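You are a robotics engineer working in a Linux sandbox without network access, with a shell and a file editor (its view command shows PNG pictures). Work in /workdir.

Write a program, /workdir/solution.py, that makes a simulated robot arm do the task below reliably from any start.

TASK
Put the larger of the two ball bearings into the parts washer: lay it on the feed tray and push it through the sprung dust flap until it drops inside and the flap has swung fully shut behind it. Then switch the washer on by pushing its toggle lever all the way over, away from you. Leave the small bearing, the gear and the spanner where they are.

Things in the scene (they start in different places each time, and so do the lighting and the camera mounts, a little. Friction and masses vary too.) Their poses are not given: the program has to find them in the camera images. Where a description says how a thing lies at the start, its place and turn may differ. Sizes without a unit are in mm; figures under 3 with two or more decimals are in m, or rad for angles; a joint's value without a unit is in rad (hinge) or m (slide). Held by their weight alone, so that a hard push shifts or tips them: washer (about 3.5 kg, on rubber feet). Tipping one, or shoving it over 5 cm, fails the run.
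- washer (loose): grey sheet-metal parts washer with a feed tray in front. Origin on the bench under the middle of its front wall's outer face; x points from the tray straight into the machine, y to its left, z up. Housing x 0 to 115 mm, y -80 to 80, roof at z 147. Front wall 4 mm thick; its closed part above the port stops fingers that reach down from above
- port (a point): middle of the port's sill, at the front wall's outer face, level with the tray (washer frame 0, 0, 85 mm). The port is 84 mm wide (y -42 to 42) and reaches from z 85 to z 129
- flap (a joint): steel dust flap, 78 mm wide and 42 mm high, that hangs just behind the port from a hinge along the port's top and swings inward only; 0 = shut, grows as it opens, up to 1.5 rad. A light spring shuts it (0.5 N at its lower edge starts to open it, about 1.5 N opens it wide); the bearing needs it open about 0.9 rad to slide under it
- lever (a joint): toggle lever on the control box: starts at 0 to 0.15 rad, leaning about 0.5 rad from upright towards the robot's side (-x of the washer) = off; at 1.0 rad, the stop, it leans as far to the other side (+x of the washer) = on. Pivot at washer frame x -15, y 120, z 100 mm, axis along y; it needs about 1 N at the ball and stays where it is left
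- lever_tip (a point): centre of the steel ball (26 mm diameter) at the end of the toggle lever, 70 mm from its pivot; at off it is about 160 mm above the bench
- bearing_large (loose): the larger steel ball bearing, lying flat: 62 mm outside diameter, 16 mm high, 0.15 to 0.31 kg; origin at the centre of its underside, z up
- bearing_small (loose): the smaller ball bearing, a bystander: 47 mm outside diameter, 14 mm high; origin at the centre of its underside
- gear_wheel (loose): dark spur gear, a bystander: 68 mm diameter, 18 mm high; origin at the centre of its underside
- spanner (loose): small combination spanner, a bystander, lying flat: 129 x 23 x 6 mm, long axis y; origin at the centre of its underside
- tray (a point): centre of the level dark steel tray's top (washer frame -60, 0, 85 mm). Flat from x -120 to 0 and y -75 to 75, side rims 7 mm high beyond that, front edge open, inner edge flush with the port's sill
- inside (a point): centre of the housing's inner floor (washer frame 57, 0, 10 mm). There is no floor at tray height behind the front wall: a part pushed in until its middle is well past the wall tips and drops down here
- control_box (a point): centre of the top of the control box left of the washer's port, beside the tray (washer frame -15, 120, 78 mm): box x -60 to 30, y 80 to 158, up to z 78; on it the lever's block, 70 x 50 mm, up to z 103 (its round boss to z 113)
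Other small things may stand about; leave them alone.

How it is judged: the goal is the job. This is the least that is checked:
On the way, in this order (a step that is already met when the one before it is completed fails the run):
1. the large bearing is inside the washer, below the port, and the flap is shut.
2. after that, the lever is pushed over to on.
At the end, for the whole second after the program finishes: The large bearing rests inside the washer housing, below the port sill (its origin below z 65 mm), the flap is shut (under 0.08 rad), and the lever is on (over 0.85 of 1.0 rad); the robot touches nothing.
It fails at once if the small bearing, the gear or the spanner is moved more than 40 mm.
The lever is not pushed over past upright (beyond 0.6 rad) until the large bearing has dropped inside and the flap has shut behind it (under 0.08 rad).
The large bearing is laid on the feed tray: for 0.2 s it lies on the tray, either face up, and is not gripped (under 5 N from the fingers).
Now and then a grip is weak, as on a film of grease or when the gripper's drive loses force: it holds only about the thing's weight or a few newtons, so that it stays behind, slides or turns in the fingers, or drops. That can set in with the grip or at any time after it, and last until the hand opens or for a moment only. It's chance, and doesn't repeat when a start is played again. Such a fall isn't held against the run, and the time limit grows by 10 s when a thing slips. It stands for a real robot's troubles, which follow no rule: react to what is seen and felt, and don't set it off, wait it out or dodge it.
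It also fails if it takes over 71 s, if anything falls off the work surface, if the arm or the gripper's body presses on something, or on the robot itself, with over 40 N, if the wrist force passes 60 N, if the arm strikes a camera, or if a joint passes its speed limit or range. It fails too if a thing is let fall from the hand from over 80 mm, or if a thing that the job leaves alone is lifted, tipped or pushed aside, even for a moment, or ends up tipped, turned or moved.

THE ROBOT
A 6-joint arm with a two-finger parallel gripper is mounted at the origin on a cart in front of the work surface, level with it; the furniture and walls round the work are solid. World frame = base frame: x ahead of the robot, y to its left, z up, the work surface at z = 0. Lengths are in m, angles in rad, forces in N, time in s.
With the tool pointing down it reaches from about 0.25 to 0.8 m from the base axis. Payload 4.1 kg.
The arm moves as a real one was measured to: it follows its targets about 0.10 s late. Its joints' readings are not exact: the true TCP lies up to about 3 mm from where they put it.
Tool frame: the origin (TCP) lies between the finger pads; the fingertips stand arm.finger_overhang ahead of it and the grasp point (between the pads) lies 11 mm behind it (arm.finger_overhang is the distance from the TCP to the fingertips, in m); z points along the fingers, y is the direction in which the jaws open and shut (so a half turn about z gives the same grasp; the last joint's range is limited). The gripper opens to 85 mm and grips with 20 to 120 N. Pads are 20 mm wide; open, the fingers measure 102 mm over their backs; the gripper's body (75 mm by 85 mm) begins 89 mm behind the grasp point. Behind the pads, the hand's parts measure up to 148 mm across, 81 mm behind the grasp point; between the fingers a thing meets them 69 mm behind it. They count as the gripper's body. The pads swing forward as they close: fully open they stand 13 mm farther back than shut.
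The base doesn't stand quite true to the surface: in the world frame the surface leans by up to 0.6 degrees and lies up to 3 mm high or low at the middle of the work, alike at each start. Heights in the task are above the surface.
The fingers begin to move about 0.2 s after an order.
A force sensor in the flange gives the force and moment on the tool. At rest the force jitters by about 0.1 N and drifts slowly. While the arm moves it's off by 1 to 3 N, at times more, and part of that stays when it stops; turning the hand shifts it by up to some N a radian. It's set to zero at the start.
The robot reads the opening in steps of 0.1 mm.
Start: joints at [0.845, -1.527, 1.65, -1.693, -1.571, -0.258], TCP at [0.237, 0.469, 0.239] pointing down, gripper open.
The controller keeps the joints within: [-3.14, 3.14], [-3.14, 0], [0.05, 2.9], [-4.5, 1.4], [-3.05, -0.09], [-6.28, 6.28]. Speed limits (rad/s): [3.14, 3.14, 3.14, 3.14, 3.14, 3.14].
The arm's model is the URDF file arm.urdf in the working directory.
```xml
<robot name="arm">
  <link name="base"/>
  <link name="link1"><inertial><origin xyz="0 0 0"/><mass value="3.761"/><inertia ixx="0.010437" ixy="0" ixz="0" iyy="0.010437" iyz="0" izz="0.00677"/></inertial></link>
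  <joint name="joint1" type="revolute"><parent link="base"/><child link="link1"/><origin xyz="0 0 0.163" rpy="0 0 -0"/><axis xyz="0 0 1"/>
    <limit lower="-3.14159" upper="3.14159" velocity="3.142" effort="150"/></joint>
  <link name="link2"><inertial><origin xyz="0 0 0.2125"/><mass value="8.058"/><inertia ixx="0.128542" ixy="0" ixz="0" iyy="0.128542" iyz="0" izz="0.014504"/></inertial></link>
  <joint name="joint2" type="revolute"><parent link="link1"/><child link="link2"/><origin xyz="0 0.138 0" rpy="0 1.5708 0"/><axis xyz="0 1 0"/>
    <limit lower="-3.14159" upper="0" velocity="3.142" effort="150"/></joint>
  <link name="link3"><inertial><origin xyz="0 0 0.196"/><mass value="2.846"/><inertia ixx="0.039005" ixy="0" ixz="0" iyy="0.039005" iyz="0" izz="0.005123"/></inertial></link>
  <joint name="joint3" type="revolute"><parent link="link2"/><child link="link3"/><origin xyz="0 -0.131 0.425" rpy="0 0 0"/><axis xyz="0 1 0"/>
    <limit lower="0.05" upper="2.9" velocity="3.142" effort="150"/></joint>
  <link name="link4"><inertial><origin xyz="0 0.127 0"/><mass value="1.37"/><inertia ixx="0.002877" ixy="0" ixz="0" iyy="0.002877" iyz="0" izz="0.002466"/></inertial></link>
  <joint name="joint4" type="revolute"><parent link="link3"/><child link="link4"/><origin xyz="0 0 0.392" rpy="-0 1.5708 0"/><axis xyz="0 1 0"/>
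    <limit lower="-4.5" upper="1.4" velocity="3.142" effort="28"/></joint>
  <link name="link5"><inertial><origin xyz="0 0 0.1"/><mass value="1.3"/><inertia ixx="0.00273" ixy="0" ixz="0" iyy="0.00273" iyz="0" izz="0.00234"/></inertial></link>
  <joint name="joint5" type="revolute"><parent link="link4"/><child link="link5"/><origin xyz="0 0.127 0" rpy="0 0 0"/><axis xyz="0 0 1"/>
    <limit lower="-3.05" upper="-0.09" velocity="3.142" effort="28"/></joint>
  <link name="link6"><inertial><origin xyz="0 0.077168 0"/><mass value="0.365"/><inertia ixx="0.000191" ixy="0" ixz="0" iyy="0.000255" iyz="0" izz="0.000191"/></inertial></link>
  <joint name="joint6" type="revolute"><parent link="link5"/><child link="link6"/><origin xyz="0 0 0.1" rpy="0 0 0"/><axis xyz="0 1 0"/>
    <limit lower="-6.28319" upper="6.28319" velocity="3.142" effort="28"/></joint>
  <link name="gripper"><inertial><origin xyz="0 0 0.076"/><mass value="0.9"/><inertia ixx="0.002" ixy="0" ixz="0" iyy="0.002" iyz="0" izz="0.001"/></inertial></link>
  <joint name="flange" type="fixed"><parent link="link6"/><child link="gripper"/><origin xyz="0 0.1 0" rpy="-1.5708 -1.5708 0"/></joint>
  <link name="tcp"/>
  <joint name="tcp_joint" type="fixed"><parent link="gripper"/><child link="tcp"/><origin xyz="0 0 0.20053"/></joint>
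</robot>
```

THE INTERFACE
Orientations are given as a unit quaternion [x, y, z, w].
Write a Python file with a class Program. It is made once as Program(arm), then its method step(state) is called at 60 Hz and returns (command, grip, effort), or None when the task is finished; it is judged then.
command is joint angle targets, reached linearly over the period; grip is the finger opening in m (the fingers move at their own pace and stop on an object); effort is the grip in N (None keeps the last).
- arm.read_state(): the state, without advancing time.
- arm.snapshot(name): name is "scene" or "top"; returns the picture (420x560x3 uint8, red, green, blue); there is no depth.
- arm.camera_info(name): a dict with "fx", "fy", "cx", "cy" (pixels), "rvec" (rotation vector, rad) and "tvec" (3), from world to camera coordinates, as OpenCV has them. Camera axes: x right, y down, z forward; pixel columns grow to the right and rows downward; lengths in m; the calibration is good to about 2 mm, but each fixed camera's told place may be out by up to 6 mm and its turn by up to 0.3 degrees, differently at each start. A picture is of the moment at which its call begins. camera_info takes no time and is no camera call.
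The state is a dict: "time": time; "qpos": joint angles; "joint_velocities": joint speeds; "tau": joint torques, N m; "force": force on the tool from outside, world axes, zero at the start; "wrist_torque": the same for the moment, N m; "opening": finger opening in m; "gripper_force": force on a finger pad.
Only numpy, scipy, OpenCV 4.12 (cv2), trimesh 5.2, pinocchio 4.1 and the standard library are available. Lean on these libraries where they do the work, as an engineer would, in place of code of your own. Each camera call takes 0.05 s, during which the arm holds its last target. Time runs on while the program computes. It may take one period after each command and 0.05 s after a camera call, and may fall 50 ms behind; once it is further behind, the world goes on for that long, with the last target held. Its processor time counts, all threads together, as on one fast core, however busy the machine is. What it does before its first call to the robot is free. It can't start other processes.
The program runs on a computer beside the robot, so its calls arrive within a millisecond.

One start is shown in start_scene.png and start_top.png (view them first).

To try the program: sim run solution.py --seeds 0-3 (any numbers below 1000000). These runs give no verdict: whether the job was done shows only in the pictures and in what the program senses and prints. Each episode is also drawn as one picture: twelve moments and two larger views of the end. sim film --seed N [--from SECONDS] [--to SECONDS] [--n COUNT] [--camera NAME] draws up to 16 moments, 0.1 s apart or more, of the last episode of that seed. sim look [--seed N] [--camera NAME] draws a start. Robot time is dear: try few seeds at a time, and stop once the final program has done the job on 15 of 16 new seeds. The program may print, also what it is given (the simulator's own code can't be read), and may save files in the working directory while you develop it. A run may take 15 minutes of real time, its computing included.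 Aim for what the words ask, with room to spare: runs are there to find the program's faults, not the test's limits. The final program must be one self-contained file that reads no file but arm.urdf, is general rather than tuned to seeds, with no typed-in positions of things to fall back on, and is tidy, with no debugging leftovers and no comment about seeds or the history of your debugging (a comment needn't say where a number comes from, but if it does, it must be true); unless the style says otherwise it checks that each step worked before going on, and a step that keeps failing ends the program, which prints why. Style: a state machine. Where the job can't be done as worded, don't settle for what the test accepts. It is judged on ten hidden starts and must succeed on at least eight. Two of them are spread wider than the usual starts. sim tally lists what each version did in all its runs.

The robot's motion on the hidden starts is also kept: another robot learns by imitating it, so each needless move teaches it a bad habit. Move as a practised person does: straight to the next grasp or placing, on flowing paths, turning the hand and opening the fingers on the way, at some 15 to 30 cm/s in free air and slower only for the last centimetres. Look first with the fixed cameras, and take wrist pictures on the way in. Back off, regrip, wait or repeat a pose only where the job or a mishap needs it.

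View /workdir/start_scene.png

View /workdir/start_top.png

```bash
cd /workdir; ls -la; sim --help; cat arm.urdf | head -50; nproc; python -V
```

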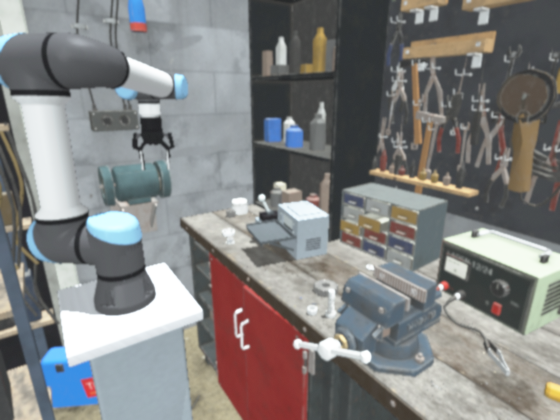

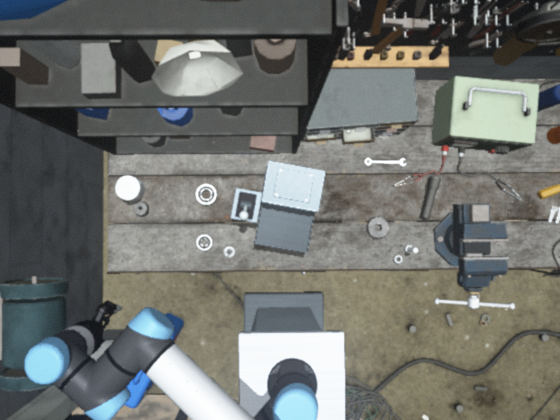

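```text
total 680
drwxr-xr-x  3 agent agent   4096 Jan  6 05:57 .
drwxr-xr-x 23 root  root    4096 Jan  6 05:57 ..
-rw-r--r--  1 agent agent   2854 Jan  1  1970 arm.urdf
drwxr-xr-x  2 agent agent   4096 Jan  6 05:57 pics
-rw-r--r--  1 agent agent 294989 Jan  1  1970 start_scene.png
-rw-r--r--  1 agent agent 378611 Jan  1  1970 start_top.png
usage: sim [-h] {run,look,film,tally} ...

positional arguments:
  {run,look,film,tally}

options:
  -h, --help            show this help message and exit
<robot name="arm">
  <link name="base"/>
  <link name="link1"><inertial><origin xyz="0 0 0"/><mass value="3.761"/><inertia ixx="0.010437" ixy="0" ixz="0" iyy="0.010437" iyz="0" izz="0.00677"/></inertial></link>
  <joint name="joint1" type="revolute"><parent link="base"/><child link="link1"/><origin xyz="0 0 0.163" rpy="0 0 -0"/><axis xyz="0 0 1"/>
    <limit lower="-3.14159" upper="3.14159" velocity="3.142" effort="150"/></joint>
  <link name="link2"><inertial><origin xyz="0 0 0.2125"/><mass value="8.058"/><inertia ixx="0.128542" ixy="0" ixz="0" iyy="0.128542" iyz="0" izz="0.014504"/></inertial></link>
  <joint name="joint2" type="revolute"><parent link="link1"/><child link="link2"/><origin xyz="0 0.138 0" rpy="0 1.5708 0"/><axis xyz="0 1 0"/>
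    <limit lower="-3.14159" upper="0" velocity="3.142" effort="150"/></joint>
  <link name="link3"><inertial><origin xyz="0 0 0.196"/><mass value="2.846"/><inertia ixx="0.039005" ixy="0" ixz="0" iyy="0.039005" iyz="0" izz="0.005123"/></inertial></link>
  <joint name="joint3" type="revolute"><parent link="link2"/><child link="link3"/><origin xyz="0 -0.131 0.425" rpy="0 0 0"/><axis xyz="0 1 0"/>
    <limit lower="0.05" upper="2.9" velocity="3.142" effort="150"/></joint>
  <link name="link4"><inertial><origin xyz="0 0.127 0"/><mass value="1.37"/><inertia ixx="0.002877" ixy="0" ixz="0" iyy="0.002877" iyz="0" izz="0.002466"/></inertial></link>
  <joint name="joint4" type="revolute"><parent link="link3"/><child link="link4"/><origin xyz="0 0 0.392" rpy="-0 1.5708 0"/><axis xyz="0 1 0"/>
    <limit lower="-4.5" upper="1.4" velocity="3.142" effort="28"/></joint>
  <link name="link5"><inertial><origin xyz="0 0 0.1"/><mass value="1.3"/><inertia ixx="0.00273" ixy="0" ixz="0" iyy="0.00273" iyz="0" izz="0.00234"/></inertial></link>
  <joint name="joint5" type="revolute"><parent link="link4"/><child link="link5"/><origin xyz="0 0.127 0" rpy="0 0 0"/><axis xyz="0 0 1"/>
    <limit lower="-3.05" upper="-0.09" velocity="3.142" effort="28"/></joint>
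  <link name="link6"><inertial><origin xyz="0 0.077168 0"/><mass value="0.365"/><inertia ixx="0.000191" ixy="0" ixz="0" iyy="0.000255" iyz="0" izz="0.000191"/></inertial></link>
  <joint name="joint6" type="revolute"><parent link="link5"/><child link="link6"/><origin xyz="0 0 0.1" rpy="0 0 0"/><axis xyz="0 1 0"/>
    <limit lower="-6.28319" upper="6.28319" velocity="3.142" effort="28"/></joint>
  <link name="gripper"><inertial><origin xyz="0 0 0.076"/><mass value="0.9"/><inertia ixx="0.002" ixy="0" ixz="0" iyy="0.002" iyz="0" izz="0.001"/></inertial></link>
  <joint name="flange" type="fixed"><parent link="link6"/><child link="gripper"/><origin xyz="0 0.1 0" rpy="-1.5708 -1.5708 0"/></joint>
  <link name="tcp"/>
  <joint name="tcp_joint" type="fixed"><parent link="gripper"/><child link="tcp"/><origin xyz="0 0 0.20053"/></joint>
</robot>4
Python 3.13.15
```

```bash
cd /workdir; sim run --help; sim look --help; sim film --help; sim tally --help; ls pics; sim look --seed 1; sim look --seed 2 --camera top; ls pics
```

```text
usage: sim run [-h] [--seeds SEEDS] [--film] program

positional arguments:
  program

options:
  -h, --help     show this help message and exit
  --seeds SEEDS
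  --film
usage: sim look [-h] [--seed SEED] [--camera CAMERA]

options:
  -h, --help       show this help message and exit
  --seed SEED
  --camera CAMERA
usage: sim film [-h] [--seed SEED] [--from START] [--to STOP] [--n N]
                [--camera CAMERA]

options:
  -h, --help       show this help message and exit
  --seed SEED
  --from START
  --to STOP
  --n N
  --camera CAMERA
usage: sim tally [-h] [program]

positional arguments:
  program

options:
  -h, --help  show this help message and exit
picture: /workdir/pics/look_1.png
picture: /workdir/pics/look_2.png
look_1.png
look_2.png
```

```bash
cd /workdir; mkdir -p data; cat > cap.py <<'E'
import numpy as np, pickle, time, os, glob
class Program:
    def __init__(s, arm):
        s.arm=arm
    def step(s, st):
        a=s.arm
        d={n:(a.snapshot(n),a.camera_info(n)) for n in ("top","scene")}
        d['state']=st
        print(a.finger_overhang,[x for x in dir(a) if x[0]!='_'], d['top'][1], d['scene'][1])
        k=len(glob.glob('data/cap*.pkl'))
        pickle.dump(d,open(f'data/cap{k:03d}_{os.getpid()}.pkl','wb'))
        return None
E
time sim run cap.py --seeds 0-3; ls data pics
```

View /workdir/pics/look_1.png

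```text
seed 0: ran (1.4 s)
  peaks (forces smoothed over 0.04 s; joint_speed as a share of its limit): {'wrist_N': 0.02, 'joint_speed': 0.0}
  printed:
    0.008 ['Unreachable', 'camera_info', 'finger_overhang', 'read_state', 'snapshot'] {'fx': 470.2725905508679, 'fy': 470.2725905508679, 'cx': 272.3138242957228, 'cy': 206.65848532056611, 'rvec': array([ 2.19515088, -2.18946162,  0.05477243]), 'tvec': array([0.07703105, 0.54896339, 1.4039259 ])} {'fx': 354.9047940251273, 'fy': 354.9047940251273, 'cx': 282.4359415363631, 'cy': 209.9235165204655, 'rvec': array([ 1.80852357, -0.571564  ,  0.37528877]), 'tvec': array([-0.40135546,  0.22546716,  0.94222662])}
seed 1: ran (1.4 s)
  peaks (forces smoothed over 0.04 s; joint_speed as a share of its limit): {'wrist_N': 0.02, 'joint_speed': 0.0}
  printed:
    0.008 ['Unreachable', 'camera_info', 'finger_overhang', 'read_state', 'snapshot'] {'fx': 470.2725905508679, 'fy': 470.2725905508679, 'cx': 272.3138242957228, 'cy': 206.65848532056611, 'rvec': array([ 2.18582578, -2.22846592,  0.0333764 ]), 'tvec': array([0.07029569, 0.51247691, 1.41283823])} {'fx': 354.9047940251273, 'fy': 354.9047940251273, 'cx': 282.4359415363631, 'cy': 209.9235165204655, 'rvec': array([ 1.81947295, -0.55538987,  0.4010857 ]), 'tvec': array([-0.41898168,  0.22206472,  0.91688107])}
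seed 2: ran (1.4 s)
  peaks (forces smoothed over 0.04 s; joint_speed as a share of its limit): {'wrist_N': 0.02, 'joint_speed': 0.0}
  printed:
    0.008 ['Unreachable', 'camera_info', 'finger_overhang', 'read_state', 'snapshot'] {'fx': 470.2725905508679, 'fy': 470.2725905508679, 'cx': 272.3138242957228, 'cy': 206.65848532056611, 'rvec': array([ 2.15832152, -2.22331223,  0.04663996]), 'tvec': array([0.08205733, 0.53065857, 1.42987501])} {'fx': 354.9047940251273, 'fy': 354.9047940251273, 'cx': 282.4359415363631, 'cy': 209.9235165204655, 'rvec': array([ 1.82824964, -0.547442  ,  0.40304578]), 'tvec': array([-0.41123103,  0.21019439,  0.94689579])}
seed 3: ran (1.4 s)
  peaks (forces smoothed over 0.04 s; joint_speed as a share of its limit): {'wrist_N': 0.02, 'joint_speed': 0.0}
  printed:
    0.008 ['Unreachable', 'camera_info', 'finger_overhang', 'read_state', 'snapshot'] {'fx': 470.2725905508679, 'fy': 470.2725905508679, 'cx': 272.3138242957228, 'cy': 206.65848532056611, 'rvec': array([ 2.18488453, -2.21270862,  0.03203213]), 'tvec': array([0.0719482 , 0.52635219, 1.43186232])} {'fx': 354.9047940251273, 'fy': 354.9047940251273, 'cx': 282.4359415363631, 'cy': 209.9235165204655, 'rvec': array([ 1.83281786, -0.51267028,  0.40972906]), 'tvec': array([-0.40599065,  0.2137793 ,  0.93819098])}
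4 run
data:
cap000_958.pkl
cap001_956.pkl
cap002_959.pkl
cap003_955.pkl

pics:
look_1.png
look_2.png

real	0m6.310s
user	0m0.028s
sys	0m0.004s
```

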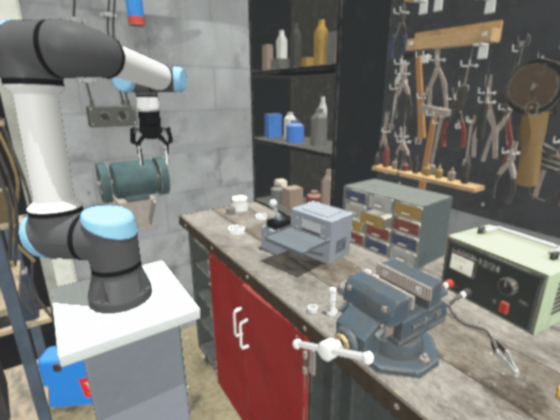

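```bash
cd /workdir; for s in $(seq 0 23); do sim look --seed $s --camera top >/dev/null; done; python - <<'E'
import cv2,numpy as np
ims=[cv2.imread(f'pics/look_{s}.png') for s in range(24)]
print(ims[0].shape)
T=[cv2.resize(i[120:290,100:460],None,fx=1.5,fy=1.5,interpolation=cv2.INTER_CUBIC) for i in ims]
for k in range(2):
  cv2.imwrite(f'pics/m{k}.png',np.vstack([np.hstack(T[k*12+r*3:k*12+r*3+3]) for r in range(4)]))
E
```

View /workdir/pics/m0.png

View /workdir/pics/m1.png

```text
[ WARN:0@0.012] global loadsave.cpp:275 findDecoder imread_('pics/look_0.png'): can't open/read file: check file path/integrity
Traceback (most recent call last):
  File "<stdin>", line 3, in <module>
AttributeError: 'NoneType' object has no attribute 'shape'
```

```text
The path /workdir/pics/m0.png does not exist. Please provide a valid path.
```

```text
The path /workdir/pics/m1.png does not exist. Please provide a valid path.
```

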